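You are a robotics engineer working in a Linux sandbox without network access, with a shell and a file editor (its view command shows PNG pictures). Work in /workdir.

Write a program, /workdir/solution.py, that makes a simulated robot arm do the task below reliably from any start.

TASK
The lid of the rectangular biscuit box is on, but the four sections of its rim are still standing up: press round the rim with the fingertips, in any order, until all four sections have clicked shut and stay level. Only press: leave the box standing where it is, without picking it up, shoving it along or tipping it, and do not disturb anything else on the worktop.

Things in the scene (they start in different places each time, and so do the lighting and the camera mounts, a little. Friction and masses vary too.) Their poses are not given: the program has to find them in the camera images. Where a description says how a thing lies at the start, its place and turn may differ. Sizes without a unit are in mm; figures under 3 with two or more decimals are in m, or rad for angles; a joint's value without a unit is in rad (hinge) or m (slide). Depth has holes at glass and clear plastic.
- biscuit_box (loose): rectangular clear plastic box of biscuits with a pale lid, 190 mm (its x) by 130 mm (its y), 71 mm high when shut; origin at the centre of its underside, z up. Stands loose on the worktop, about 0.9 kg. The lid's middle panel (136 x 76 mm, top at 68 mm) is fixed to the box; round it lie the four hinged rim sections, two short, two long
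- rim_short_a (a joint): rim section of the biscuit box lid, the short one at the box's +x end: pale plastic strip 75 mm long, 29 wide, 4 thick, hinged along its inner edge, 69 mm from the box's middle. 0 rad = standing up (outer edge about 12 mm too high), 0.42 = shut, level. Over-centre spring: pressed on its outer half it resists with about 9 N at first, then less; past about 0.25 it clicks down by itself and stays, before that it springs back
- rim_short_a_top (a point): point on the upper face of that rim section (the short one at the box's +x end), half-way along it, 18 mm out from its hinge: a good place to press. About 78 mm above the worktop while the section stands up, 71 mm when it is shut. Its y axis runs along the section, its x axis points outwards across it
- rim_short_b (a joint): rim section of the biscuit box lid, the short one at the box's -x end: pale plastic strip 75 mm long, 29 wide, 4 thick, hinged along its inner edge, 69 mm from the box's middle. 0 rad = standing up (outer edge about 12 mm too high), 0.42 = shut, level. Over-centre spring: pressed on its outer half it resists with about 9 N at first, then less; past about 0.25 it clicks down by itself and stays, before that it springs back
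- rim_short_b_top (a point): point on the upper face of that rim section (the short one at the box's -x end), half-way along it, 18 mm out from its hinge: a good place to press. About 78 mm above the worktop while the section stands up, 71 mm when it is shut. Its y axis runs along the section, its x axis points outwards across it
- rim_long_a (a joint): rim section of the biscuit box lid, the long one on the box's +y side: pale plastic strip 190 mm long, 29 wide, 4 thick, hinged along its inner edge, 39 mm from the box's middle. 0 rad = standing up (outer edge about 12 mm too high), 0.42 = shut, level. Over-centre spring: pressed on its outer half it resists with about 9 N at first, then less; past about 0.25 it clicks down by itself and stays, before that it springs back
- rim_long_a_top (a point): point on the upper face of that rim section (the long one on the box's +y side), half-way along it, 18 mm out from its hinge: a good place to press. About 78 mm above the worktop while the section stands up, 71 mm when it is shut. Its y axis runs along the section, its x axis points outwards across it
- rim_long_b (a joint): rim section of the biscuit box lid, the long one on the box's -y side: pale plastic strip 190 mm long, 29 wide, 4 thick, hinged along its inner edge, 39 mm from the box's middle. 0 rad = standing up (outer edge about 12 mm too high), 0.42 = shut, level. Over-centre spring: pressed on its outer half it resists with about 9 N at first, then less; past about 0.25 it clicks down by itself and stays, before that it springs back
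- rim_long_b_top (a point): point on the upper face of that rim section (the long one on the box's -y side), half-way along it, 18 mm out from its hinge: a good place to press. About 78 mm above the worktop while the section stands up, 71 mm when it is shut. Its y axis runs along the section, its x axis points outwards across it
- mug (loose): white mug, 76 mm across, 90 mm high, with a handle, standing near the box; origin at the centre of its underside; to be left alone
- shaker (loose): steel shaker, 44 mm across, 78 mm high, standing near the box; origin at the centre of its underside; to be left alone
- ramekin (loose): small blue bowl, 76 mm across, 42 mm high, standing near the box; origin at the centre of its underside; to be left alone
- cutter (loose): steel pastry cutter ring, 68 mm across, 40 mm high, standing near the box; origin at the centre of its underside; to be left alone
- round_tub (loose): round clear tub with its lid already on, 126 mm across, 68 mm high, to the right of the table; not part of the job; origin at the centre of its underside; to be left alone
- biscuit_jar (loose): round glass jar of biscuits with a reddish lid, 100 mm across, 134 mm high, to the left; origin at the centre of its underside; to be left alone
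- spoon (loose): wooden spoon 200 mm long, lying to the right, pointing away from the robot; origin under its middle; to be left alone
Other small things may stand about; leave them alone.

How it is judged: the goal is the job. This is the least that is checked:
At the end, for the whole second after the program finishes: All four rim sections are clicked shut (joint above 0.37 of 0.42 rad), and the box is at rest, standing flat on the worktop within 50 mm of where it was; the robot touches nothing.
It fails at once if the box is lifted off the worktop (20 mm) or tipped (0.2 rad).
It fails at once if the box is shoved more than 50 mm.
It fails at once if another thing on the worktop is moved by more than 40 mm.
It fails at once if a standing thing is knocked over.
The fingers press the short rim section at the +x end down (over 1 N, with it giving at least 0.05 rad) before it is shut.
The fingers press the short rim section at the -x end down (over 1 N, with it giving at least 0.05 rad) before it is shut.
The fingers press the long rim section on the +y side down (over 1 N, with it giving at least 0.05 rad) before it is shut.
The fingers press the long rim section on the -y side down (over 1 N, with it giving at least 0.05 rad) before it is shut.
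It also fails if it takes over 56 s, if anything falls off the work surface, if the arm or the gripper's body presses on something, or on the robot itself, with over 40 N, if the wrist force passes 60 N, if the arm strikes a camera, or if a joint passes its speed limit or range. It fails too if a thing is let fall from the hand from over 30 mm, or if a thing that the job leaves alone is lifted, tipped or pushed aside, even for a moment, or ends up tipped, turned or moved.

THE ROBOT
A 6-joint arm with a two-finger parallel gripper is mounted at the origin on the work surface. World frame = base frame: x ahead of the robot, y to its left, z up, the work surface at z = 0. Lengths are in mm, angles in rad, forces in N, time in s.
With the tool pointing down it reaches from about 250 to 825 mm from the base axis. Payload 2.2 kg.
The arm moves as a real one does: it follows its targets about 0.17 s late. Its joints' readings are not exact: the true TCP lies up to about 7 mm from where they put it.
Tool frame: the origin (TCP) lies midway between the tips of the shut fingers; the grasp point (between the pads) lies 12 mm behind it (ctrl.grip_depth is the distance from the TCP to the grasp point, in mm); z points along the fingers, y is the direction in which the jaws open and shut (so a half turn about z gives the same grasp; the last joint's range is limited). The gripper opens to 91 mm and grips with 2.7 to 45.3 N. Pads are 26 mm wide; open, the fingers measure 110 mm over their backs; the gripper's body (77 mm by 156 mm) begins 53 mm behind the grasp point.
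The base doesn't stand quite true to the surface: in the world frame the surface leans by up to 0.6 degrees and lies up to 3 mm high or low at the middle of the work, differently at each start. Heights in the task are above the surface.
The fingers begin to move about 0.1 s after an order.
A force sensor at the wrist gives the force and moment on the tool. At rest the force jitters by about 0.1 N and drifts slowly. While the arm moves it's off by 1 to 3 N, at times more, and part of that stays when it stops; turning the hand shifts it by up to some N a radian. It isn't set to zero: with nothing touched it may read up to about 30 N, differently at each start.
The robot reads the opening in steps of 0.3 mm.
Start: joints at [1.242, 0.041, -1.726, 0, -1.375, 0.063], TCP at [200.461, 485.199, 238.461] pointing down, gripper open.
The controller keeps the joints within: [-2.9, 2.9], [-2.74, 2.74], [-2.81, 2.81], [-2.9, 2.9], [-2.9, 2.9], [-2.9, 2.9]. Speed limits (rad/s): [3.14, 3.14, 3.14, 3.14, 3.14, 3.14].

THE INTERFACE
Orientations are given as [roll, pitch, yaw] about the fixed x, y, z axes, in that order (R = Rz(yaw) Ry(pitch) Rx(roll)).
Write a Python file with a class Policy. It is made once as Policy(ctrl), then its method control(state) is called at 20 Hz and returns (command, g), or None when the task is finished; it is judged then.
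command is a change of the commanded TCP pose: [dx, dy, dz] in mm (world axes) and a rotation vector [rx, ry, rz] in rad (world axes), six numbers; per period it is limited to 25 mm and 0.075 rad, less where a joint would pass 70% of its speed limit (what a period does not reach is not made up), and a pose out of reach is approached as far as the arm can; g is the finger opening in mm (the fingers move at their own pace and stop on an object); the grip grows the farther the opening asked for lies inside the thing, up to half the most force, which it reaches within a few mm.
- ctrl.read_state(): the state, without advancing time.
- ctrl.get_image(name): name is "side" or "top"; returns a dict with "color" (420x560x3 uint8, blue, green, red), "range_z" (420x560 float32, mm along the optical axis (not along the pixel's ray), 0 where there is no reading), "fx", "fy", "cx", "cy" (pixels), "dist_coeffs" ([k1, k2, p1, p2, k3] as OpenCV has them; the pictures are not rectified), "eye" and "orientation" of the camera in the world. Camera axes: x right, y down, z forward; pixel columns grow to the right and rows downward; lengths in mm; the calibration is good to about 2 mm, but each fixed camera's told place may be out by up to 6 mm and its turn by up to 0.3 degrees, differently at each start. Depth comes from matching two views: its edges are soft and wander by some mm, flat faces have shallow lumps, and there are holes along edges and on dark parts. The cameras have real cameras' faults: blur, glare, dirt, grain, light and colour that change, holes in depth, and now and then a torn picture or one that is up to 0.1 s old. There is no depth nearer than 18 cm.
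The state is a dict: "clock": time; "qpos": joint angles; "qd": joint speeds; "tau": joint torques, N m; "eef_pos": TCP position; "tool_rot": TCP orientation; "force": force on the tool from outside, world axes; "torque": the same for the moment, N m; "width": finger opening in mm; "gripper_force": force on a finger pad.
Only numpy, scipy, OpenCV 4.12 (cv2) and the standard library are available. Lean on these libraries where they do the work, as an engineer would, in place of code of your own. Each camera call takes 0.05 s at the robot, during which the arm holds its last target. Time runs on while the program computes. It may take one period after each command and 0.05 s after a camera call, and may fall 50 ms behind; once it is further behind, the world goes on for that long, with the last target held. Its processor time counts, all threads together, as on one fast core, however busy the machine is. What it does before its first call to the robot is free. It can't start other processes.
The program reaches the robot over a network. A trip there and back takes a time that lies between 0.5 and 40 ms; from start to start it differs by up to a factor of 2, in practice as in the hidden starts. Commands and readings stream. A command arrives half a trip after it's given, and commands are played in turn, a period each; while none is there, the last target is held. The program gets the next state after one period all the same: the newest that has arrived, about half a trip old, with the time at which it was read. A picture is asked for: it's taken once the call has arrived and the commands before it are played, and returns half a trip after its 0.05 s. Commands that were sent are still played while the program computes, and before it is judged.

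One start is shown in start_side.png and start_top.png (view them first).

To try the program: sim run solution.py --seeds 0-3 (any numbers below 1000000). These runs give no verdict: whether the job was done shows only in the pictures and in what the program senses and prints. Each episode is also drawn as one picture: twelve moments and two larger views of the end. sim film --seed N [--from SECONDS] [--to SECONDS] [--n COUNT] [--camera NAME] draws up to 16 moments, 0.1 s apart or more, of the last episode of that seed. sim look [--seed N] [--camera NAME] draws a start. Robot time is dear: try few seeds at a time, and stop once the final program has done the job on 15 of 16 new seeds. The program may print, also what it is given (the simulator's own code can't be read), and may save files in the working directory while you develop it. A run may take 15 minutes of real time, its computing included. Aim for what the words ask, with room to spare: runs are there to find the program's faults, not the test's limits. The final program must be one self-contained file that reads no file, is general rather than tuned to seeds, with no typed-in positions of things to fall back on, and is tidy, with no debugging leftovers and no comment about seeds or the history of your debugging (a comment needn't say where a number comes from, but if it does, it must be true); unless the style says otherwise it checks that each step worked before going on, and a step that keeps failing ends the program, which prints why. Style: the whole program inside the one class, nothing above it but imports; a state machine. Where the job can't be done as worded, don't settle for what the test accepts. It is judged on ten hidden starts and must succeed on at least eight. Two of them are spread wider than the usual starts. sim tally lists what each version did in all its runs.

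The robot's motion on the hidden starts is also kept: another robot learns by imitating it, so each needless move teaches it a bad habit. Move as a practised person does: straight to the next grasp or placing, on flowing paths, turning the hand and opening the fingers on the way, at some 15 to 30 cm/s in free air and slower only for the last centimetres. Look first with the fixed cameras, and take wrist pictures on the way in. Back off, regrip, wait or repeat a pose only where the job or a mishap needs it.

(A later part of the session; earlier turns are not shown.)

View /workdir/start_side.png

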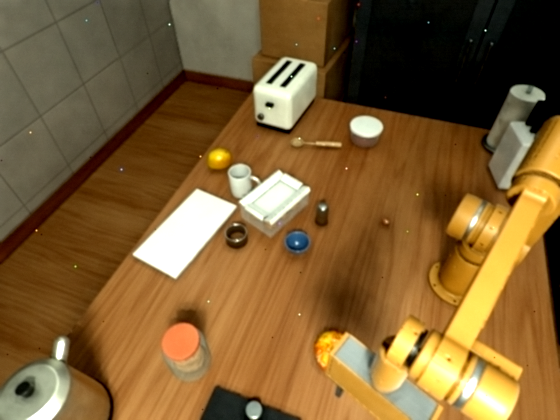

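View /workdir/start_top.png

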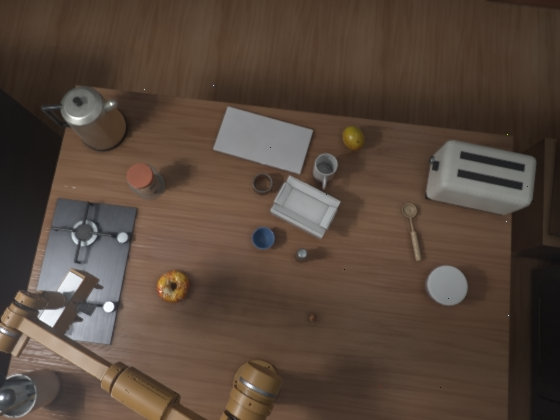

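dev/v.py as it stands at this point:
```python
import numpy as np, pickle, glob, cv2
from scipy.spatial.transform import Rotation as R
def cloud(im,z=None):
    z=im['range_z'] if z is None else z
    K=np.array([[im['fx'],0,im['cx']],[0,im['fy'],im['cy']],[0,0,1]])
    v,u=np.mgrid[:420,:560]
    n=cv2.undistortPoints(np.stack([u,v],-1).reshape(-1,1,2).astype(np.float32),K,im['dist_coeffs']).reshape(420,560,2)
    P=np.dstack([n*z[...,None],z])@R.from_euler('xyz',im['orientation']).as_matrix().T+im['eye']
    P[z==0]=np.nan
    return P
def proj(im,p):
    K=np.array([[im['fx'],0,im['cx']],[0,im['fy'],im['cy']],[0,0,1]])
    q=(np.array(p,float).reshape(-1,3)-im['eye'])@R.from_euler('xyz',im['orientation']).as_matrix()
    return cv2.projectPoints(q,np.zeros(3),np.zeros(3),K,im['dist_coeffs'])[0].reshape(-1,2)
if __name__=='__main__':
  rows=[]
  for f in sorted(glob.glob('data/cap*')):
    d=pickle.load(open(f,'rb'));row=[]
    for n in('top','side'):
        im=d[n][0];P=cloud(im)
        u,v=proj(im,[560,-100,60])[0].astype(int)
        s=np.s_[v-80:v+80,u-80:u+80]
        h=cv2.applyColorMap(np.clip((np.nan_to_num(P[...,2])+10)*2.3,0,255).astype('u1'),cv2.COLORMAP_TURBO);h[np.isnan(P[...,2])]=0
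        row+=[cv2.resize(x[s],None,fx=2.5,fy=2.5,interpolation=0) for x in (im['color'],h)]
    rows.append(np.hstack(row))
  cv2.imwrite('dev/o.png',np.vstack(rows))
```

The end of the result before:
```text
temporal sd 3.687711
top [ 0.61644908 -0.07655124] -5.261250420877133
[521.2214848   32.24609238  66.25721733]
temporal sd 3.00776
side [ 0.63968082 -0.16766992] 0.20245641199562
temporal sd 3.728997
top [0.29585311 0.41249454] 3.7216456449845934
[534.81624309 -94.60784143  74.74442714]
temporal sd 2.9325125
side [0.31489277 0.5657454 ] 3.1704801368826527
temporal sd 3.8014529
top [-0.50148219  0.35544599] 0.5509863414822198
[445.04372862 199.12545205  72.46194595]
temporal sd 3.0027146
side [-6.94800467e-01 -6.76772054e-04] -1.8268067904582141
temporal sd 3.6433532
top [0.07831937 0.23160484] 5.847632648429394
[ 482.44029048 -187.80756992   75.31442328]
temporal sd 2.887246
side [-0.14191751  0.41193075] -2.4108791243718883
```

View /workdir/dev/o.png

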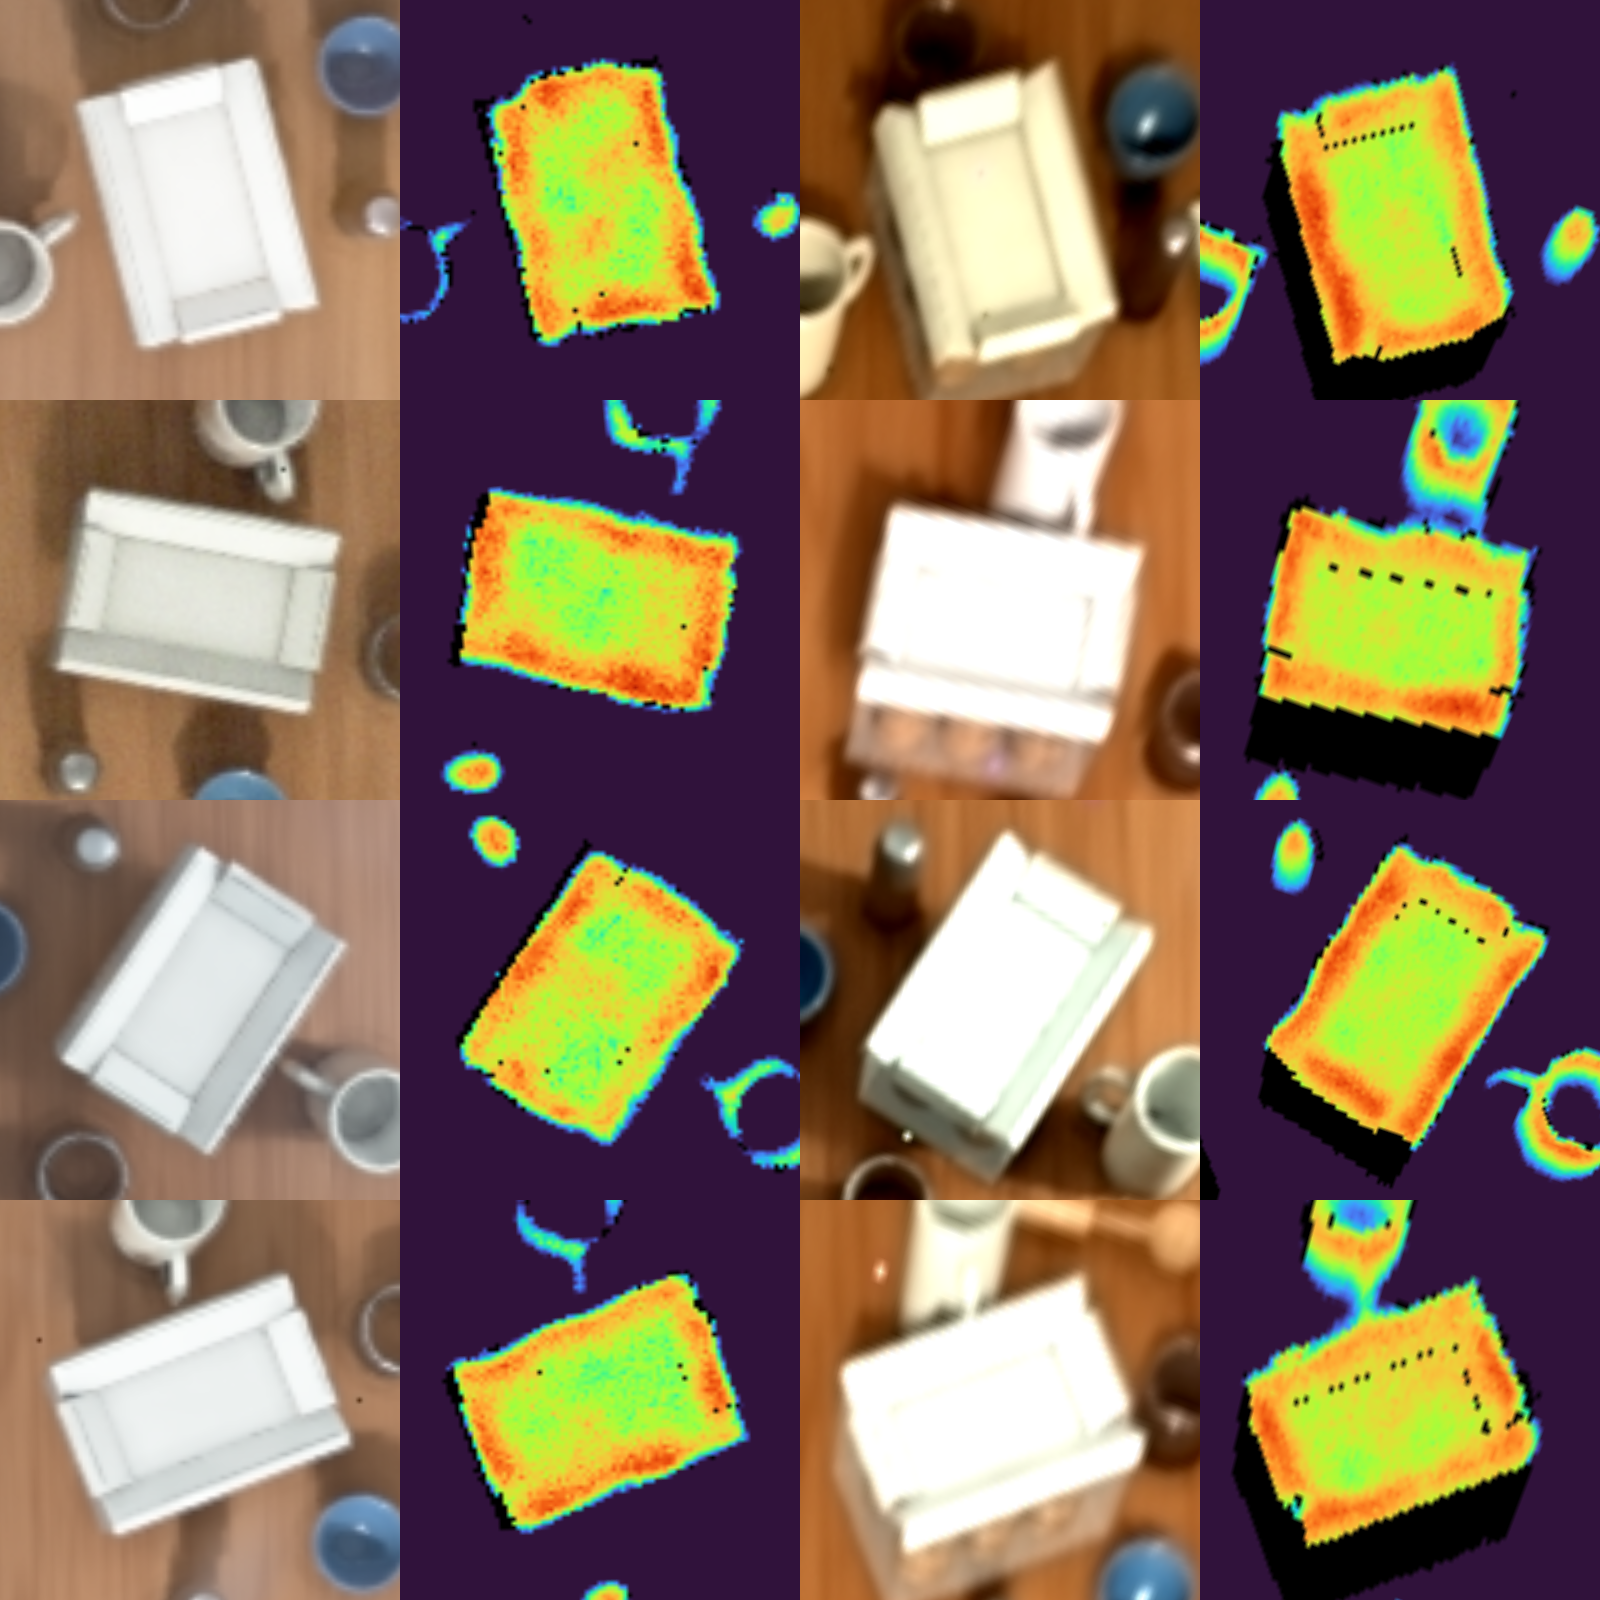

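```bash
cd /workdir; cat > solution.py <<'E'
import cv2
import numpy as np
from scipy import ndimage, optimize, spatial
from scipy.interpolate import BSpline
from scipy.spatial.transform import Rotation


class Policy:
    """Shuts the four rim sections of the biscuit box with the tips of the closed fingers."""

    DT = 0.05

    # Geometry of the lid (mm); heights are above the worktop.
    HALF = np.array([95.0, 65.0])
    HINGE = np.array([69.0, 39.0])
    SHUT_Z = 71.0
    RAISED_Z = 83.0
    PRESS_OUT = 17.0

    # Grid on which the lid is searched for (mm).
    CELL = 3.0
    GRID_X = np.arange(150.0, 900.0, CELL)
    GRID_Y = np.arange(-550.0, 550.0, CELL)

    def __init__(self, ctrl):
        self.ctrl = ctrl
        self.phase = "look"

    # ---------------------------------------------------------------- seeing

    def view(self, name):
        """Returns one camera's lid mask on the grid, its points (x, y, height) and the worktop plane."""
        frames = [self.ctrl.get_image(name) for _ in range(3)]
        cam = frames[0]
        stack = np.sort([f["range_z"] for f in frames], axis=0)
        depth = np.where(stack[1] > 0, stack[1], stack[2])
        K = np.array([[cam["fx"], 0, cam["cx"]], [0, cam["fy"], cam["cy"]], [0, 0, 1]])
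        dist = np.asarray(cam["dist_coeffs"], float)
        rot = Rotation.from_euler("xyz", cam["orientation"]).as_matrix()
        eye = np.asarray(cam["eye"], float)

        size = depth.shape[::-1]
        map_u, map_v = cv2.initUndistortRectifyMap(K, dist, None, K, size, cv2.CV_32FC1)
        depth = cv2.remap(depth, map_u, map_v, cv2.INTER_NEAREST)
        v, u = np.indices(depth.shape)
        rays = np.dstack([u, v, np.ones_like(u)]) @ (rot @ np.linalg.inv(K)).T
        points = eye + rays * depth[..., None]
        x, y, z = np.moveaxis(points, -1, 0)

        table = points[(depth > 0) & (abs(x - 500) < 250) & (abs(y) < 400) & (abs(z) < 25)][::15]
        if len(table) < 200:
            return None
        A = np.c_[table[:, :2], np.ones(len(table))]
        plane = optimize.least_squares(lambda w: A @ w - table[:, 2], np.zeros(3), jac=lambda w: A,
                                       loss="soft_l1", f_scale=2.0, x_scale="jac").x
        height = np.where(depth > 0, z - plane[0] * x - plane[1] * y - plane[2], 0)

        # Warp the pixels of lid height onto a plane through the raised rim.
        lid = (np.clip((height - 35) / 20, 0, 1) * (height < 100)).astype(np.float32)
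        x0, y0 = self.GRID_X[0], self.GRID_Y[0]
        level = (self.SHUT_Z + self.RAISED_Z) / 2
        grid = np.array([[0, self.CELL, x0], [self.CELL, 0, y0], [0, 0, level]], float)
        grid[2] += plane[:2] @ grid[:2] + [0, 0, plane[2]]
        grid[:, 2] -= eye
        mask = cv2.warpPerspective(lid, K @ rot.T @ grid, (len(self.GRID_Y), len(self.GRID_X)),
                                   flags=cv2.INTER_LINEAR | cv2.WARP_INVERSE_MAP)
        solid = ndimage.median_filter(height, 3) > 45
        return mask, np.dstack([x, y, height])[solid & (height > 45)], plane

    @staticmethod
    def axes(yaw):
        """Rows are the x and y axes of a frame turned by yaw."""
        return np.array([[np.cos(yaw), np.sin(yaw)], [-np.sin(yaw), np.cos(yaw)]])

    def match_lid(self, mask):
        """Best fit of the lid's rectangle anywhere on the grid: score (1 is perfect) and x, y, yaw."""
        mask = mask[::2, ::2]
        offsets = np.moveaxis(np.mgrid[-24:25, -24:25], 0, -1) * 2 * self.CELL
        best = (-np.inf, None)
        for yaw in np.radians(np.arange(0, 180, 5)):
            outside = (abs(offsets @ self.axes(yaw).T) - self.HALF).max(axis=-1)
            inner, border = outside < 0, (outside > 6) & (outside < 26)
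            kernel = inner / inner.sum() - border / border.sum()
            score = cv2.filter2D(mask, -1, kernel.astype(np.float32))
            i, j = np.unravel_index(score.argmax(), score.shape)
            if score[i, j] > best[0]:
                best = (score[i, j], np.array([self.GRID_X[2 * i], self.GRID_Y[2 * j], yaw]))
        return best

    def refine_lid(self, mask, pose):
        """Moves the lid's outline onto the edges of one camera's mask: edge contrast and x, y, yaw."""
        smooth = cv2.GaussianBlur(mask, (0, 0), 4.0 / self.CELL)
        normals = np.repeat([[1, 0], [-1, 0], [0, 1], [0, -1]], 24, axis=0)
        along = np.tile(np.linspace(-0.85, 0.85, 24), 4)[:, None]
        outline = (normals + along * normals[:, ::-1]) * self.HALF
        probes = np.array([outline - 6 * normals, outline + 6 * normals])
        scale = np.array([1, 1, 0.01])

        def cost(step):
            p = pose + step * scale
            cells = (probes @ self.axes(p[2]) + p[:2] - [self.GRID_X[0], self.GRID_Y[0]]) / self.CELL
            inner, outer = ndimage.map_coordinates(smooth, np.moveaxis(cells, -1, 0), order=1)
            return (outer - inner).mean()

        fit = optimize.minimize(cost, np.zeros(3), method="Nelder-Mead", options={
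            "initial_simplex": np.vstack([np.zeros(3), 4 * np.eye(3)]), "xatol": 0.1, "fatol": 1e-4})
        return -fit.fun, pose + fit.x * scale
E
cat > dev/t.py <<'E'
import sys,time;sys.path[:0]=['dev','.']
from v import *
from solution import Policy
class C:
    def __init__(s,d):s.d=d;s.i=0
    def get_image(s,n):s.i+=1;return s.d[n][s.i%len(s.d[n])]
np.set_printoptions(precision=3,suppress=True)
for f in sorted(glob.glob('data/cap*')):
    d=pickle.load(open(f,'rb'));p=Policy(C(d));t=time.process_time()
    V=[p.view(n) for n in('top','side')];t1=time.process_time()
    sc,pose=p.match_lid((V[0][0]+V[1][0])/2);t2=time.process_time()
    print(sc,pose,[p.refine_lid(v[0],pose) for v in V],t1-t,t2-t1,time.process_time()-t2)
E
OMP_NUM_THREADS=1 python3 dev/t.py
cat > dev/exp.py <<'E'
import sys
exec(open('/workdir/solution.py').read())
import pickle,time
Base=Policy
class Policy(Base):
    def gen(s):
        V=[s.view(n) for n in('top','side')]
        sc,pose=s.match_lid((V[0][0]+V[1][0])/2)
        pose=np.mean([s.refine_lid(v[0],pose)[1] for v in V],0)
        pl=np.mean([v[2] for v in V],0); z0=pl@[*pose[:2],1]
        print(pose,z0)
        st=s.st; s.p=st['eef_pos'].copy(); R0=Rotation.from_euler('xyz',st['tool_rot'])
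        yaw=pose[2]+np.round((0.6-pose[2])/np.pi)*np.pi
        rv=(Rotation.from_euler('xyz',[np.pi,0,yaw])*R0.inv()).as_rotvec()
        def mv(p,T,rv=np.zeros(3)):
            t=np.linspace(0,1,int(T*20)+1);u=np.diff(t**3*(10-15*t+6*t*t));d=p-s.p
            for k in u: yield np.r_[d*k,rv*k]
        ax=s.axes(pose[2]);first=True
        for k,(o,v) in enumerate([((0,56),10),((86,0),20),((0,-56),10),((-86,0),20)]):
            xy=pose[:2]+np.array(o)@ax
            if first: yield from mv(np.r_[xy,200],3,rv)
            first=False
            yield from mv(np.r_[xy,z0+100],1)
            for _ in range(6): yield np.zeros(6)
            f0=s.st['force'][2];s.k=k
            while s.st['force'][2]-f0<15 and s.p[2]>z0+55: yield np.r_[0,0,-v/20,0,0,0]
            s.k=-1
            yield from mv(np.r_[xy,z0+100],.7)
        yield from mv(np.r_[xy,z0+160],.7)
        for _ in range(6): yield np.zeros(6)
    def control(s,st):
        s.st=st
        if not hasattr(s,'g'): s.g=s.gen();s.log=[];s.k=-1
        c=next(s.g,None)
        if c is None:
            pickle.dump(s.log,open('/workdir/data/log.pkl','wb'));return
        s.p=s.p+c[:3];s.log.append((s.k,s.p.copy(),st))
        return c,0
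E
sim run dev/exp.py --seeds 0
```

```text
0.92691654 [522.     38.      1.309] [(np.float64(0.6566053032875061), array([519.886,  32.772,   1.343])), (np.float64(0.5685745477676392), array([517.398,  41.163,   1.329]))] 0.102318877 0.039745823999999985 0.004382011999999991
0.8706852 [534.    -88.      0.175] [(np.float64(0.6472288370132446), array([534.926, -94.948,   0.202])), (np.float64(0.5644426941871643), array([532.183, -75.853,   0.163]))] 0.08879134300000002 0.04137184599999999 0.005063921999999943
0.953201 [450.    194.      2.182] [(np.float64(0.6428442597389221), array([445.289, 197.918,   2.152])), (np.float64(0.6652900576591492), array([450.357, 191.87 ,   2.135]))] 0.08258878700000005 0.041126416 0.004674752000000004
0.91769814 [ 480.    -184.       2.793] [(np.float64(0.6686922907829285), array([ 482.781, -186.764,    2.76 ])), (np.float64(0.5224213004112244), array([ 478.508, -177.673,    2.74 ]))] 0.08262994999999995 0.03983666600000002 0.004751390999999994
seed 0: ran (23.28 s, 0.09 s of it while the program computed)
  peaks (forces smoothed over 0.04 s; joint_speed as a share of its limit): {'wrist_N': 32.46, 'joint_speed': 0.42}
  printed:
    [ 480.3781217  -182.21920641    2.75973081] 0.8410153021007948
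seed 0 drawn, picture: /workdir/pics/film_5_0.png
1 run
```

View /workdir/pics/film_5_0.png

```bash
cd /workdir; cat > dev/l.py <<'E'
import pickle,numpy as np
np.set_printoptions(precision=2,suppress=True,linewidth=200)
L=pickle.load(open('data/log.pkl','rb'))
for i,(k,p,s) in enumerate(L):
    if s['eef_pos'][2]<90 or i%12==0: print(k,'%.2f'%s['clock'],'%.1f'%p[2],s['eef_pos']-[p[0],p[1],0],s['force'],s['torque'],'%.1f'%s['width'])
E
python3 dev/l.py; sim film --help
```

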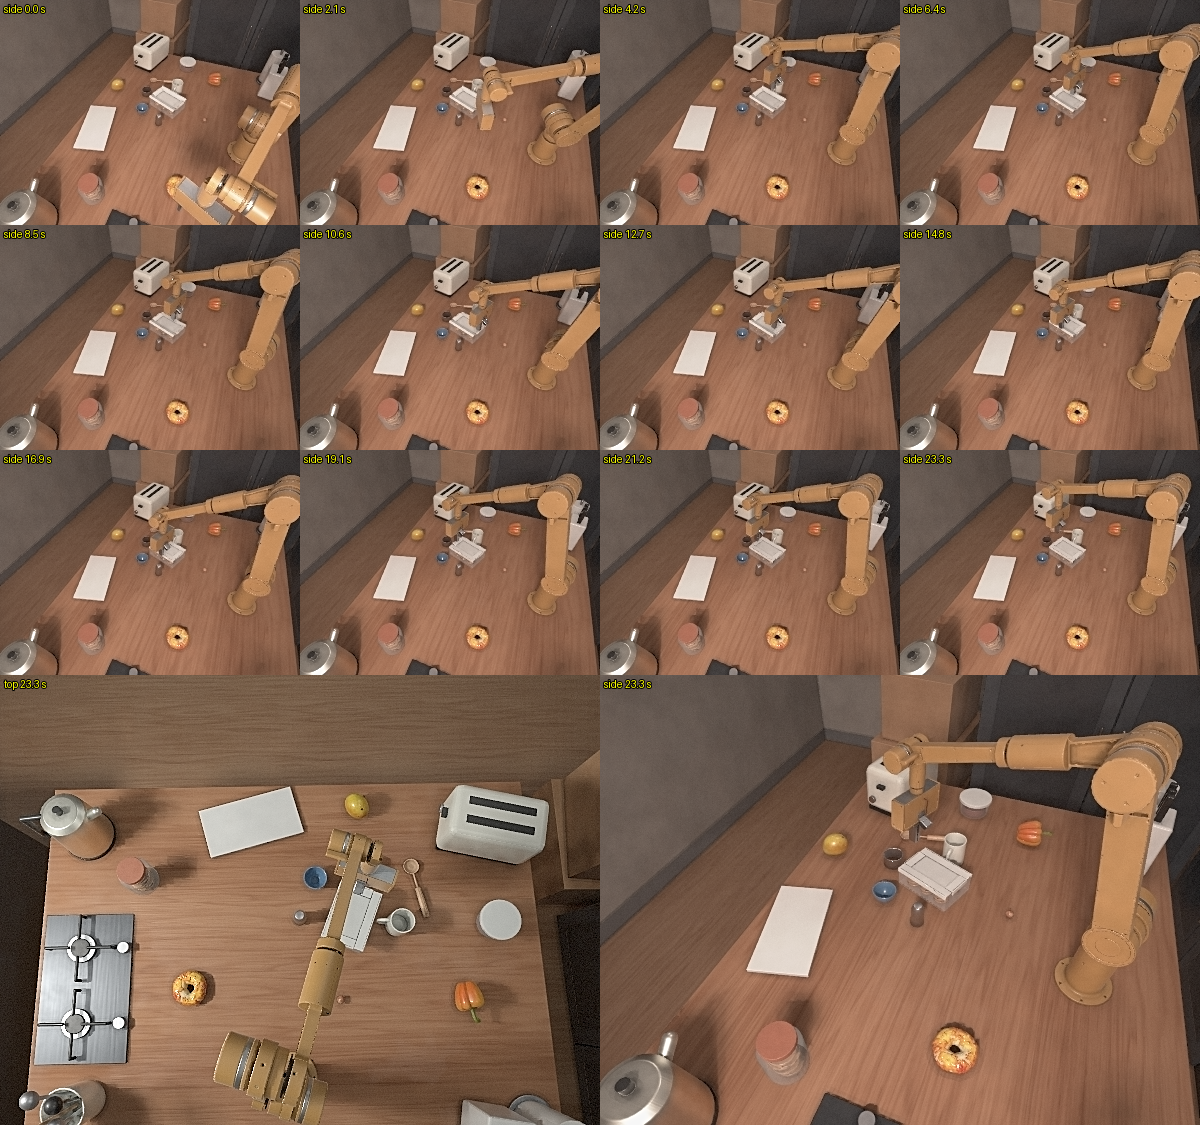

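```text
-1 0.00 237.6 [ -0.01   0.03 237.64] [  3.54   6.88 -11.53] [ 0.17 -0.21 -0.07] 91.4
-1 1.02 234.9 [-11.89  34.75 239.31] [  4.62   7.93 -11.58] [ 0.19 -0.2  -0.08] 41.7
-1 1.62 224.6 [-28.68  89.06 231.27] [  3.87   8.26 -10.14] [ 0.15 -0.17 -0.07] 0.3
-1 2.23 210.9 [-33.6   95.8  217.46] [  3.57   6.09 -10.27] [ 0.09 -0.17 -0.03] 0.3
-1 2.83 201.7 [-21.95  50.86 203.73] [  4.07   6.59 -11.43] [ 0.07 -0.11 -0.01] 0.3
-1 3.42 199.9 [ -1.57   3.11 200.69] [  4.03   5.77 -11.35] [ 0.08 -0.08  0.01] 0.3
-1 4.03 124.2 [  2.33  -0.43 165.07] [  3.67   6.66 -11.24] [ 0.1  -0.07 -0.  ] 0.3
-1 4.62 100.8 [  0.53   0.24 102.53] [  4.23   5.74 -11.49] [ 0.09 -0.08 -0.  ] 0.3
0 5.22 95.3 [ 0.19  0.38 98.36] [  4.38   5.67 -11.43] [ 0.09 -0.07  0.  ] 0.3
0 5.83 89.3 [ 0.18  0.39 92.34] [  4.3    5.74 -11.41] [ 0.1  -0.08 -0.  ] 0.3
0 6.08 86.8 [ 0.18  0.39 89.84] [  4.21   6.06 -11.29] [ 0.1  -0.08 -0.  ] 0.3
0 6.12 86.3 [ 0.18  0.39 89.34] [  4.2    6.05 -11.44] [ 0.09 -0.07  0.  ] 0.3
0 6.17 85.8 [ 0.18  0.39 88.85] [  4.12   5.89 -11.2 ] [ 0.09 -0.07  0.  ] 0.3
0 6.22 85.3 [ 0.18  0.39 88.34] [  4.07   5.66 -11.49] [ 0.1  -0.08 -0.  ] 0.3
0 6.28 84.8 [ 0.17  0.39 87.84] [  4.05   5.88 -11.41] [ 0.09 -0.07 -0.  ] 0.3
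0 6.33 84.3 [ 0.18  0.39 87.34] [  4.08   5.67 -11.17] [ 0.11 -0.07  0.  ] 0.3
0 6.38 83.8 [ 0.18  0.39 86.84] [  4.45   5.96 -11.64] [ 0.1  -0.09  0.  ] 0.3
0 6.42 83.3 [ 0.18  0.39 86.34] [  4.02   5.86 -11.73] [ 0.1  -0.08 -0.  ] 0.3
0 6.47 82.8 [ 0.18  0.39 85.84] [  4.06   6.11 -11.23] [ 0.1  -0.08  0.  ] 0.3
0 6.53 82.3 [ 0.18  0.39 85.34] [  4.02   5.71 -11.51] [ 0.09 -0.09 -0.  ] 0.3
0 6.58 81.8 [ 0.18  0.39 84.84] [  4.     5.8  -11.48] [ 0.1  -0.08 -0.01] 0.3
0 6.62 81.3 [ 0.18  0.39 84.34] [  4.01   5.93 -11.31] [ 0.1  -0.08  0.  ] 0.3
0 6.67 80.8 [ 0.18  0.39 83.85] [  4.26   5.92 -11.22] [ 0.1  -0.08  0.  ] 0.3
0 6.72 80.3 [ 0.18  0.39 83.34] [  4.47   5.89 -11.22] [ 0.1  -0.08  0.01] 0.3
0 6.78 79.8 [ 0.18  0.39 82.84] [  4.15   5.79 -11.46] [ 0.09 -0.07  0.  ] 0.3
0 6.83 79.3 [ 0.18  0.39 82.34] [  4.42   5.91 -11.37] [ 0.1  -0.08  0.01] 0.3
0 6.88 78.8 [ 0.18  0.39 81.84] [  4.24   5.83 -11.25] [ 0.1  -0.07  0.  ] 0.3
0 6.92 78.3 [ 0.18  0.39 81.34] [  3.96   6.16 -11.27] [ 0.1  -0.07  0.01] 0.3
0 6.97 77.8 [ 0.18  0.39 80.84] [  4.21   5.97 -11.3 ] [ 0.11 -0.08  0.01] 0.3
0 7.03 77.3 [ 0.18  0.39 80.34] [  4.22   5.84 -11.27] [ 0.1  -0.07  0.  ] 0.3
0 7.08 76.8 [ 0.21  0.34 80.1 ] [ 3.06  5.81 -7.05] [ 0.04  0.16 -0.01] 0.3
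0 7.12 76.3 [ 0.24  0.31 80.  ] [ 1.87  6.   -4.51] [ 0.07  0.37 -0.01] 0.3
0 7.17 75.8 [ 0.26  0.28 79.92] [ 0.85  6.55 -2.18] [ 0.11  0.57 -0.03] 0.3
0 7.22 75.3 [ 0.27  0.25 79.83] [-0.    6.48 -0.18] [ 0.1   0.76 -0.03] 0.3
0 7.28 74.8 [ 0.25  0.11 79.62] [-0.55  6.53 -0.71] [ 0.13  0.87 -0.03] 0.3
0 7.33 74.3 [ 0.43 -0.12 79.33] [ 0.29  6.2  -1.13] [ 0.05  0.76 -0.03] 0.3
0 7.38 73.8 [ 0.65 -0.38 78.96] [ 0.62  5.92 -2.21] [ 0.01  0.71 -0.02] 0.3
0 7.42 73.3 [ 0.68 -0.64 78.44] [ 0.28  4.94 -2.69] [-0.19  0.67 -0.01] 0.3
0 7.47 72.8 [ 0.57 -0.94 77.71] [ 1.16  3.82 -4.59] [-0.39  0.53  0.  ] 0.3
0 7.53 72.3 [ 0.59 -1.09 76.91] [ 2.82  3.99 -7.28] [-0.33  0.24  0.01] 0.3
0 7.58 71.8 [ 0.61 -1.   75.98] [  4.54   5.31 -10.32] [-0.06 -0.07  0.02] 0.3
0 7.62 71.3 [ 0.16 -0.78 74.85] [  4.1    6.04 -11.92] [ 0.1  -0.08  0.  ] 0.3
0 7.67 70.8 [-0.35 -0.56 73.79] [  3.92   6.   -11.61] [ 0.11 -0.07 -0.  ] 0.3
0 7.72 70.3 [-0.38 -0.55 73.5 ] [ 2.83  6.9  -2.52] [0.33 0.22 0.  ] 0.3
0 7.78 69.8 [-0.38 -0.55 73.49] [ 2.81  7.05 -2.12] [ 0.34  0.25 -0.01] 0.3
0 7.83 69.3 [-0.37 -0.56 73.45] [1.33 7.88 1.19] [0.51 0.53 0.01] 0.3
-1 7.88 69.4 [-0.37 -0.56 73.42] [0.72 8.37 3.76] [ 0.58  0.66 -0.  ] 0.3
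-1 7.92 70.1 [-0.37 -0.56 73.39] [0.2  8.67 6.68] [ 0.65  0.75 -0.  ] 0.3
-1 7.97 71.5 [-0.36 -0.57 73.36] [-1.45  9.31  9.3 ] [0.82 1.04 0.  ] 0.3
-1 8.03 73.9 [-0.36 -0.57 73.36] [-1.35  9.24  9.5 ] [0.8  1.06 0.  ] 0.3
-1 8.07 77.1 [-0.36 -0.57 73.36] [-1.25  9.48  9.47] [0.81 1.06 0.  ] 0.3
-1 8.12 80.9 [-0.35 -0.57 73.36] [-1.41  9.38  9.44] [0.81 1.05 0.  ] 0.3
-1 8.18 85.1 [-0.36 -0.57 73.36] [-1.29  9.43  9.48] [0.81 1.06 0.  ] 0.3
-1 8.22 89.3 [-0.37 -0.56 73.48] [ 1.39  7.67 -0.21] [0.49 0.52 0.  ] 0.3
-1 8.28 93.1 [-0.64 -0.43 73.89] [  4.74   5.83 -12.08] [ 0.08 -0.11  0.  ] 0.3
-1 8.32 96.3 [-2.18  0.23 75.19] [  4.33   4.99 -11.63] [ 0.09 -0.09  0.  ] 0.3
-1 8.38 98.7 [-3.96  1.   77.55] [  4.07   5.28 -11.96] [ 0.09 -0.08 -0.  ] 0.3
-1 8.43 100.1 [-4.9   1.4  81.01] [  3.76   5.77 -11.61] [ 0.11 -0.05 -0.01] 0.3
-1 8.47 100.7 [-4.38  1.18 85.6 ] [  3.49   5.7  -11.26] [ 0.1  -0.07  0.  ] 0.3
-1 8.82 100.8 [  8.95 -13.8  101.61] [  4.01   5.91 -12.58] [ 0.09 -0.06  0.01] 0.3
-1 9.43 100.8 [ 12.41 -16.26 103.93] [  4.27   6.38 -10.45] [ 0.11 -0.06 -0.  ] 0.3
1 10.03 96.8 [  0.28   0.14 101.44] [  4.24   5.98 -11.8 ] [ 0.1  -0.08 -0.  ] 0.3
1 10.62 84.8 [ 0.24  0.33 90.31] [  4.48   5.68 -11.3 ] [ 0.1  -0.07  0.  ] 0.3
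1 10.68 83.8 [ 0.22  0.34 89.22] [  4.4    5.73 -10.92] [ 0.09 -0.09  0.  ] 0.3
1 10.72 82.8 [ 0.2   0.35 88.16] [  4.39   5.62 -11.31] [ 0.09 -0.08 -0.  ] 0.3
1 10.78 81.8 [ 0.19  0.35 87.12] [  3.94   5.65 -11.22] [ 0.1  -0.07  0.  ] 0.3
1 10.82 80.8 [ 0.19  0.36 86.09] [  4.14   5.43 -11.46] [ 0.09 -0.07  0.01] 0.3
1 10.88 79.8 [ 0.22  0.35 85.34] [ 2.81  6.77 -4.43] [0.31 0.22 0.  ] 0.3
1 10.93 78.8 [ 0.1   0.42 84.85] [ 0.7   7.59 -3.56] [0.47 0.64 0.  ] 0.3
1 10.97 77.8 [ 0.06  0.44 84.15] [ 0.65  7.32 -3.65] [ 0.43  0.65 -0.  ] 0.3
1 11.03 76.8 [ 0.09  0.44 83.03] [ 1.23  7.12 -5.03] [0.38 0.55 0.  ] 0.3
1 11.07 75.8 [-0.07  0.49 81.78] [ 1.32  7.33 -7.17] [ 0.38  0.49 -0.  ] 0.3
1 11.12 74.8 [-0.27  0.55 80.46] [ 1.31  6.96 -8.32] [0.35 0.42 0.01] 0.3
1 11.18 73.8 [-0.12  0.49 79.15] [  2.6    6.34 -10.64] [0.16 0.11 0.01] 0.3
1 11.22 72.8 [ 0.28  0.38 77.97] [  4.36   6.   -11.44] [ 0.1  -0.09  0.  ] 0.3
1 11.28 71.8 [ 0.32  0.37 76.92] [  3.83   5.91 -11.29] [ 0.09 -0.08  0.01] 0.3
1 11.32 70.8 [ 0.27  0.38 75.91] [  3.75   5.75 -11.43] [ 0.1  -0.07  0.  ] 0.3
1 11.38 69.8 [ 0.26  0.38 74.92] [  4.12   5.56 -11.54] [ 0.1  -0.08  0.01] 0.3
1 11.43 68.8 [ 0.26  0.39 74.06] [ 2.8   6.89 -4.47] [0.34 0.18 0.01] 0.3
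-1 11.47 68.9 [ 0.27  0.39 73.91] [0.88 8.48 5.13] [0.56 0.5  0.01] 0.3
-1 11.53 69.6 [ 0.3   0.39 73.81] [-1.95  9.99 11.89] [ 0.84  0.98 -0.01] 0.3
-1 11.57 71.1 [ 0.31  0.39 73.72] [-3.71 11.12 17.49] [ 1.02  1.28 -0.  ] 0.3
-1 11.62 73.5 [ 0.32  0.39 73.7 ] [-4.57 11.61 19.45] [ 1.09  1.43 -0.01] 0.3
-1 11.68 76.7 [ 0.32  0.39 73.7 ] [-4.62 11.42 19.31] [ 1.1   1.43 -0.01] 0.3
-1 11.72 80.6 [ 0.32  0.39 73.7 ] [-4.61 11.64 19.37] [ 1.11  1.44 -0.01] 0.3
-1 11.78 84.8 [ 0.32  0.39 73.7 ] [-4.37 11.62 19.13] [ 1.09  1.42 -0.  ] 0.3
-1 11.82 89.1 [ 0.42  0.32 73.94] [-0.44  7.8   4.46] [ 0.45  0.74 -0.01] 0.3
-1 11.88 93.0 [ 0.18  0.42 74.43] [  4.31   5.56 -12.22] [ 0.1  -0.11  0.  ] 0.3
-1 11.93 96.2 [-1.41  0.87 75.73] [  4.84   5.43 -11.79] [ 0.1  -0.1  -0.01] 0.3
-1 11.97 98.6 [-3.53  1.48 77.88] [  4.47   5.4  -12.19] [ 0.1  -0.08 -0.01] 0.3
-1 12.03 100.1 [-4.57  1.78 81.27] [  3.9    5.5  -12.37] [ 0.1  -0.05  0.  ] 0.3
-1 12.07 100.7 [-4.02  1.62 85.8 ] [  4.36   6.25 -11.94] [ 0.1  -0.07  0.  ] 0.3
-1 12.43 100.8 [-15.22  -2.65 101.52] [  3.52   6.35 -11.96] [ 0.1  -0.05  0.  ] 0.3
-1 13.03 100.8 [-18.91  -3.65 102.58] [  4.84   4.95 -11.59] [ 0.1  -0.09 -0.  ] 0.3
2 13.62 98.8 [ -0.04   0.31 101.65] [  3.83   5.84 -11.62] [ 0.09 -0.07  0.01] 0.3
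2 14.22 92.8 [ 1.98 -0.08 97.73] [  4.23   6.13 -11.48] [ 0.1  -0.07  0.01] 0.3
2 14.82 86.8 [ 0.41  0.56 90.02] [  4.05   6.02 -11.35] [ 0.09 -0.08  0.  ] 0.3
2 14.88 86.3 [ 0.37  0.57 89.48] [  4.26   5.7  -11.62] [ 0.1  -0.08  0.01] 0.3
2 14.93 85.8 [ 0.33  0.58 88.95] [  4.37   5.64 -11.62] [ 0.1  -0.08  0.  ] 0.3
2 14.97 85.3 [ 0.3   0.58 88.42] [  4.15   6.03 -11.45] [ 0.1  -0.08  0.  ] 0.3
2 15.03 84.8 [ 0.28  0.59 87.9 ] [  4.1    5.74 -11.51] [ 0.1  -0.08  0.01] 0.3
2 15.07 84.3 [ 0.27  0.59 87.39] [  4.14   6.   -11.21] [ 0.09 -0.08 -0.  ] 0.3
2 15.12 83.8 [ 0.25  0.59 86.88] [  4.03   5.99 -11.31] [ 0.1  -0.08  0.  ] 0.3
2 15.18 83.3 [ 0.24  0.59 86.37] [  4.14   6.03 -11.23] [ 0.1  -0.08  0.01] 0.3
2 15.22 82.8 [ 0.24  0.59 85.86] [  4.2    6.02 -11.2 ] [ 0.1  -0.08  0.  ] 0.3
2 15.28 82.3 [ 0.28  0.59 85.5 ] [ 3.71  6.23 -8.24] [0.17 0.05 0.  ] 0.3
2 15.32 81.8 [ 0.32  0.59 85.38] [ 2.66  6.78 -5.76] [ 0.26  0.22 -0.01] 0.3
2 15.38 81.3 [ 0.38  0.61 85.23] [ 2.19  7.71 -4.87] [ 0.45  0.35 -0.  ] 0.3
2 15.43 80.8 [ 0.48  0.64 85.  ] [ 2.35  8.76 -4.51] [ 0.63  0.32 -0.  ] 0.3
2 15.47 80.3 [ 0.79  0.57 84.72] [ 2.38  8.56 -4.97] [ 0.61  0.3  -0.01] 0.3
2 15.53 79.8 [ 1.04  0.53 84.39] [ 2.43  8.78 -5.13] [ 0.64  0.24 -0.02] 0.3
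2 15.57 79.3 [ 1.28  0.49 84.03] [ 3.1   8.63 -4.78] [ 0.68  0.15 -0.01] 0.3
2 15.62 78.8 [ 1.41  0.5  83.43] [ 4.69  9.56 -5.32] [ 0.77 -0.06 -0.02] 0.3
2 15.68 78.3 [ 1.51  0.48 82.86] [ 5.13  9.29 -6.  ] [ 0.75 -0.15 -0.01] 0.3
2 15.72 77.8 [ 1.55  0.46 82.29] [ 5.25  9.   -6.56] [ 0.69 -0.2  -0.02] 0.3
2 15.78 77.3 [ 1.55  0.46 81.68] [ 5.4   8.95 -7.42] [ 0.64 -0.26 -0.01] 0.3
2 15.82 76.8 [ 1.44  0.47 80.96] [ 5.78  8.53 -8.17] [ 0.57 -0.33  0.  ] 0.3
2 15.88 76.3 [ 1.2   0.48 80.12] [ 5.9   7.53 -9.21] [ 0.39 -0.34  0.01] 0.3
2 15.93 75.8 [ 0.65  0.52 79.13] [  5.12   6.03 -11.04] [ 0.09 -0.18  0.  ] 0.3
2 15.97 75.3 [-0.09  0.66 78.04] [  4.15   6.23 -11.63] [ 0.1  -0.07  0.  ] 0.3
2 16.02 74.8 [-0.51  0.74 77.13] [  4.3    5.63 -11.45] [ 0.09 -0.07  0.  ] 0.3
2 16.07 74.3 [-0.57  0.75 76.53] [  4.29   5.87 -11.3 ] [ 0.09 -0.08  0.  ] 0.3
2 16.12 73.8 [-0.44  0.73 76.13] [  4.44   5.94 -11.59] [ 0.1  -0.07  0.02] 0.3
2 16.18 73.3 [-0.28  0.69 75.8 ] [  4.16   5.92 -11.31] [ 0.1  -0.09  0.  ] 0.3
2 16.23 72.8 [-0.13  0.66 75.45] [  4.4    5.87 -11.52] [ 0.1  -0.09 -0.  ] 0.3
2 16.27 72.3 [-0.03  0.65 75.07] [  4.28   5.77 -11.34] [ 0.09 -0.09  0.  ] 0.3
2 16.32 71.8 [ 0.04  0.63 74.65] [  4.27   5.86 -11.28] [ 0.1  -0.08  0.01] 0.3
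2 16.38 71.3 [ 0.09  0.62 74.2 ] [  3.95   5.6  -11.48] [ 0.1  -0.08  0.  ] 0.3
2 16.43 70.8 [ 0.11  0.62 74.  ] [ 3.08  6.52 -6.07] [ 0.21  0.15 -0.01] 0.3
2 16.48 70.3 [ 0.13  0.62 73.95] [ 2.28  7.08 -3.78] [ 0.27  0.34 -0.01] 0.3
2 16.52 69.8 [ 0.14  0.62 73.89] [ 1.2   7.54 -1.02] [ 0.34  0.55 -0.03] 0.3
2 16.57 69.3 [ 0.16  0.62 73.83] [0.27 7.81 1.54] [ 0.4   0.73 -0.04] 0.3
-1 16.62 69.4 [ 0.18  0.62 73.77] [-0.7   8.25  4.3 ] [ 0.47  0.94 -0.05] 0.3
-1 16.68 70.1 [ 0.2   0.61 73.71] [-1.88  8.81  7.24] [ 0.55  1.15 -0.06] 0.3
-1 16.73 71.5 [ 0.34  0.57 73.68] [-1.79  8.72  8.57] [ 0.49  1.15 -0.06] 0.3
-1 16.77 73.9 [ 0.52  0.51 73.67] [-2.08  8.02  9.18] [ 0.4   1.21 -0.08] 0.3
-1 16.82 77.1 [ 0.53  0.51 73.67] [-2.07  7.97  9.16] [ 0.4   1.21 -0.09] 0.3
-1 16.88 80.9 [ 0.52  0.51 73.67] [-2.08  8.13  9.08] [ 0.41  1.21 -0.08] 0.3
-1 16.93 85.1 [ 0.53  0.51 73.67] [-2.06  8.03  9.13] [ 0.4   1.21 -0.07] 0.3
-1 16.98 89.3 [ 0.47  0.52 73.84] [0.56 6.81 1.2 ] [ 0.22  0.66 -0.04] 0.3
-1 17.02 93.1 [ 0.19  0.6  74.3 ] [  4.37   5.87 -11.51] [ 0.09 -0.1   0.01] 0.3
-1 17.07 96.3 [-1.43  0.92 75.58] [  4.67   5.51 -11.57] [ 0.1  -0.09 -0.  ] 0.3
-1 17.12 98.7 [-3.37  1.29 77.87] [  4.1    6.25 -10.7 ] [ 0.09 -0.09  0.  ] 0.3
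-1 17.18 100.1 [-4.53  1.51 81.16] [  3.78   6.15 -11.63] [ 0.09 -0.06 -0.  ] 0.3
-1 17.23 100.7 [-4.13  1.43 85.61] [  4.28   5.67 -12.06] [ 0.09 -0.08 -0.  ] 0.3
-1 17.82 100.8 [-20.93  32.31 103.65] [  4.57   6.13 -11.33] [ 0.12 -0.05  0.  ] 0.3
-1 18.43 100.8 [ -0.72   1.64 101.9 ] [  4.02   5.96 -11.16] [ 0.09 -0.08  0.01] 0.3
3 19.02 91.8 [ 0.6   0.3  98.48] [  4.1    5.7  -11.62] [ 0.1  -0.08  0.  ] 0.3
3 19.48 82.8 [ 1.11  0.04 89.04] [  3.98   5.78 -11.71] [ 0.11 -0.08  0.01] 0.3
3 19.52 81.8 [ 0.84  0.12 87.76] [  4.33   5.64 -11.41] [ 0.11 -0.08  0.  ] 0.3
3 19.57 80.8 [ 0.66  0.18 86.57] [  4.49   5.88 -11.38] [ 0.11 -0.08 -0.  ] 0.3
3 19.62 79.8 [ 0.54  0.22 85.44] [  4.35   6.29 -11.44] [ 0.1  -0.08  0.01] 0.3
3 19.68 78.8 [ 0.5   0.23 84.4 ] [ 4.09  6.23 -8.9 ] [ 0.12 -0.13  0.  ] 0.3
3 19.73 77.8 [ 0.72  0.15 84.  ] [ 3.04  6.48 -5.86] [0.17 0.04 0.  ] 0.3
3 19.77 76.8 [ 1.    0.06 83.53] [ 2.75  6.4  -6.26] [0.17 0.14 0.  ] 0.3
3 19.82 75.8 [ 1.34 -0.06 82.65] [ 3.96  5.65 -6.39] [ 0.05 -0.14  0.  ] 0.3
3 19.88 74.8 [ 1.71 -0.19 81.71] [ 4.84  4.91 -6.93] [-0.05 -0.33  0.  ] 0.3
3 19.93 73.8 [ 2.   -0.28 80.76] [ 6.12  4.73 -6.92] [-0.12 -0.51 -0.  ] 0.3
3 19.98 72.8 [ 1.8  -0.2  79.55] [ 5.96  4.97 -8.2 ] [-0.02 -0.43  0.  ] 0.3
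3 20.02 71.8 [ 1.08  0.04 77.93] [ 5.22  5.47 -9.59] [ 0.03 -0.31  0.  ] 0.3
3 20.07 70.8 [ 0.07  0.37 76.03] [  4.5    6.05 -11.8 ] [ 0.11 -0.08  0.02] 0.3
3 20.12 69.8 [-0.72  0.62 74.21] [  4.19   5.63 -11.52] [ 0.1  -0.07  0.01] 0.3
3 20.18 68.8 [-0.83  0.66 73.4 ] [ 1.98  7.08 -1.84] [ 0.35  0.41 -0.  ] 0.3
3 20.23 67.8 [-0.82  0.66 73.35] [1.69 7.67 1.38] [ 0.45  0.47 -0.01] 0.3
-1 20.27 67.9 [-0.79  0.65 73.31] [-0.75  8.3   3.99] [ 0.6   0.95 -0.02] 0.3
-1 20.32 68.6 [-0.77  0.64 73.22] [-2.44  9.47 10.2 ] [ 0.79  1.31 -0.03] 0.3
-1 20.38 70.1 [-0.73  0.62 73.18] [-3.61  9.75 13.39] [ 0.85  1.5  -0.03] 0.3
-1 20.43 72.6 [-0.3   0.42 73.18] [-2.89  8.32 13.03] [ 0.6   1.39 -0.04] 0.3
-1 20.48 76.0 [-0.18  0.37 73.18] [-2.81  8.23 13.18] [ 0.57  1.4  -0.04] 0.3
-1 20.52 80.0 [-0.18  0.37 73.18] [-2.81  8.25 13.2 ] [ 0.56  1.4  -0.04] 0.3
-1 20.57 84.3 [-0.18  0.37 73.18] [-2.76  8.2  13.13] [ 0.56  1.41 -0.04] 0.3
-1 20.62 88.7 [-0.18  0.38 73.25] [-1.95  7.67  8.19] [ 0.45  1.22 -0.02] 0.3
-1 20.68 92.7 [-0.28  0.42 73.51] [ 4.72  4.71 -8.58] [-0.11 -0.1   0.01] 0.3
-1 20.73 96.1 [-1.39  0.84 74.14] [  4.28   5.83 -12.56] [ 0.09 -0.12 -0.  ] 0.3
-1 20.77 98.5 [-3.35  1.48 75.92] [  3.68   5.62 -11.91] [ 0.11 -0.09  0.01] 0.3
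-1 20.82 100.1 [-4.78  1.94 78.92] [  3.38   5.89 -12.31] [ 0.12 -0.06  0.  ] 0.3
-1 20.88 100.7 [-4.69  1.9  83.36] [  4.42   5.59 -11.88] [ 0.1  -0.07  0.  ] 0.3
-1 20.93 100.8 [-3.61  1.55 88.34] [  3.61   5.38 -12.19] [ 0.09 -0.08  0.01] 0.3
-1 21.43 152.2 [ -0.35   0.5  121.52] [  4.43   6.44 -11.89] [ 0.1  -0.08  0.  ] 0.3
usage: sim film [-h] [--seed SEED] [--from START] [--to STOP] [--n N]
                [--camera CAMERA]

options:
  -h, --help       show this help message and exit
  --seed SEED
  --from START
  --to STOP
  --n N
  --camera CAMERA
```

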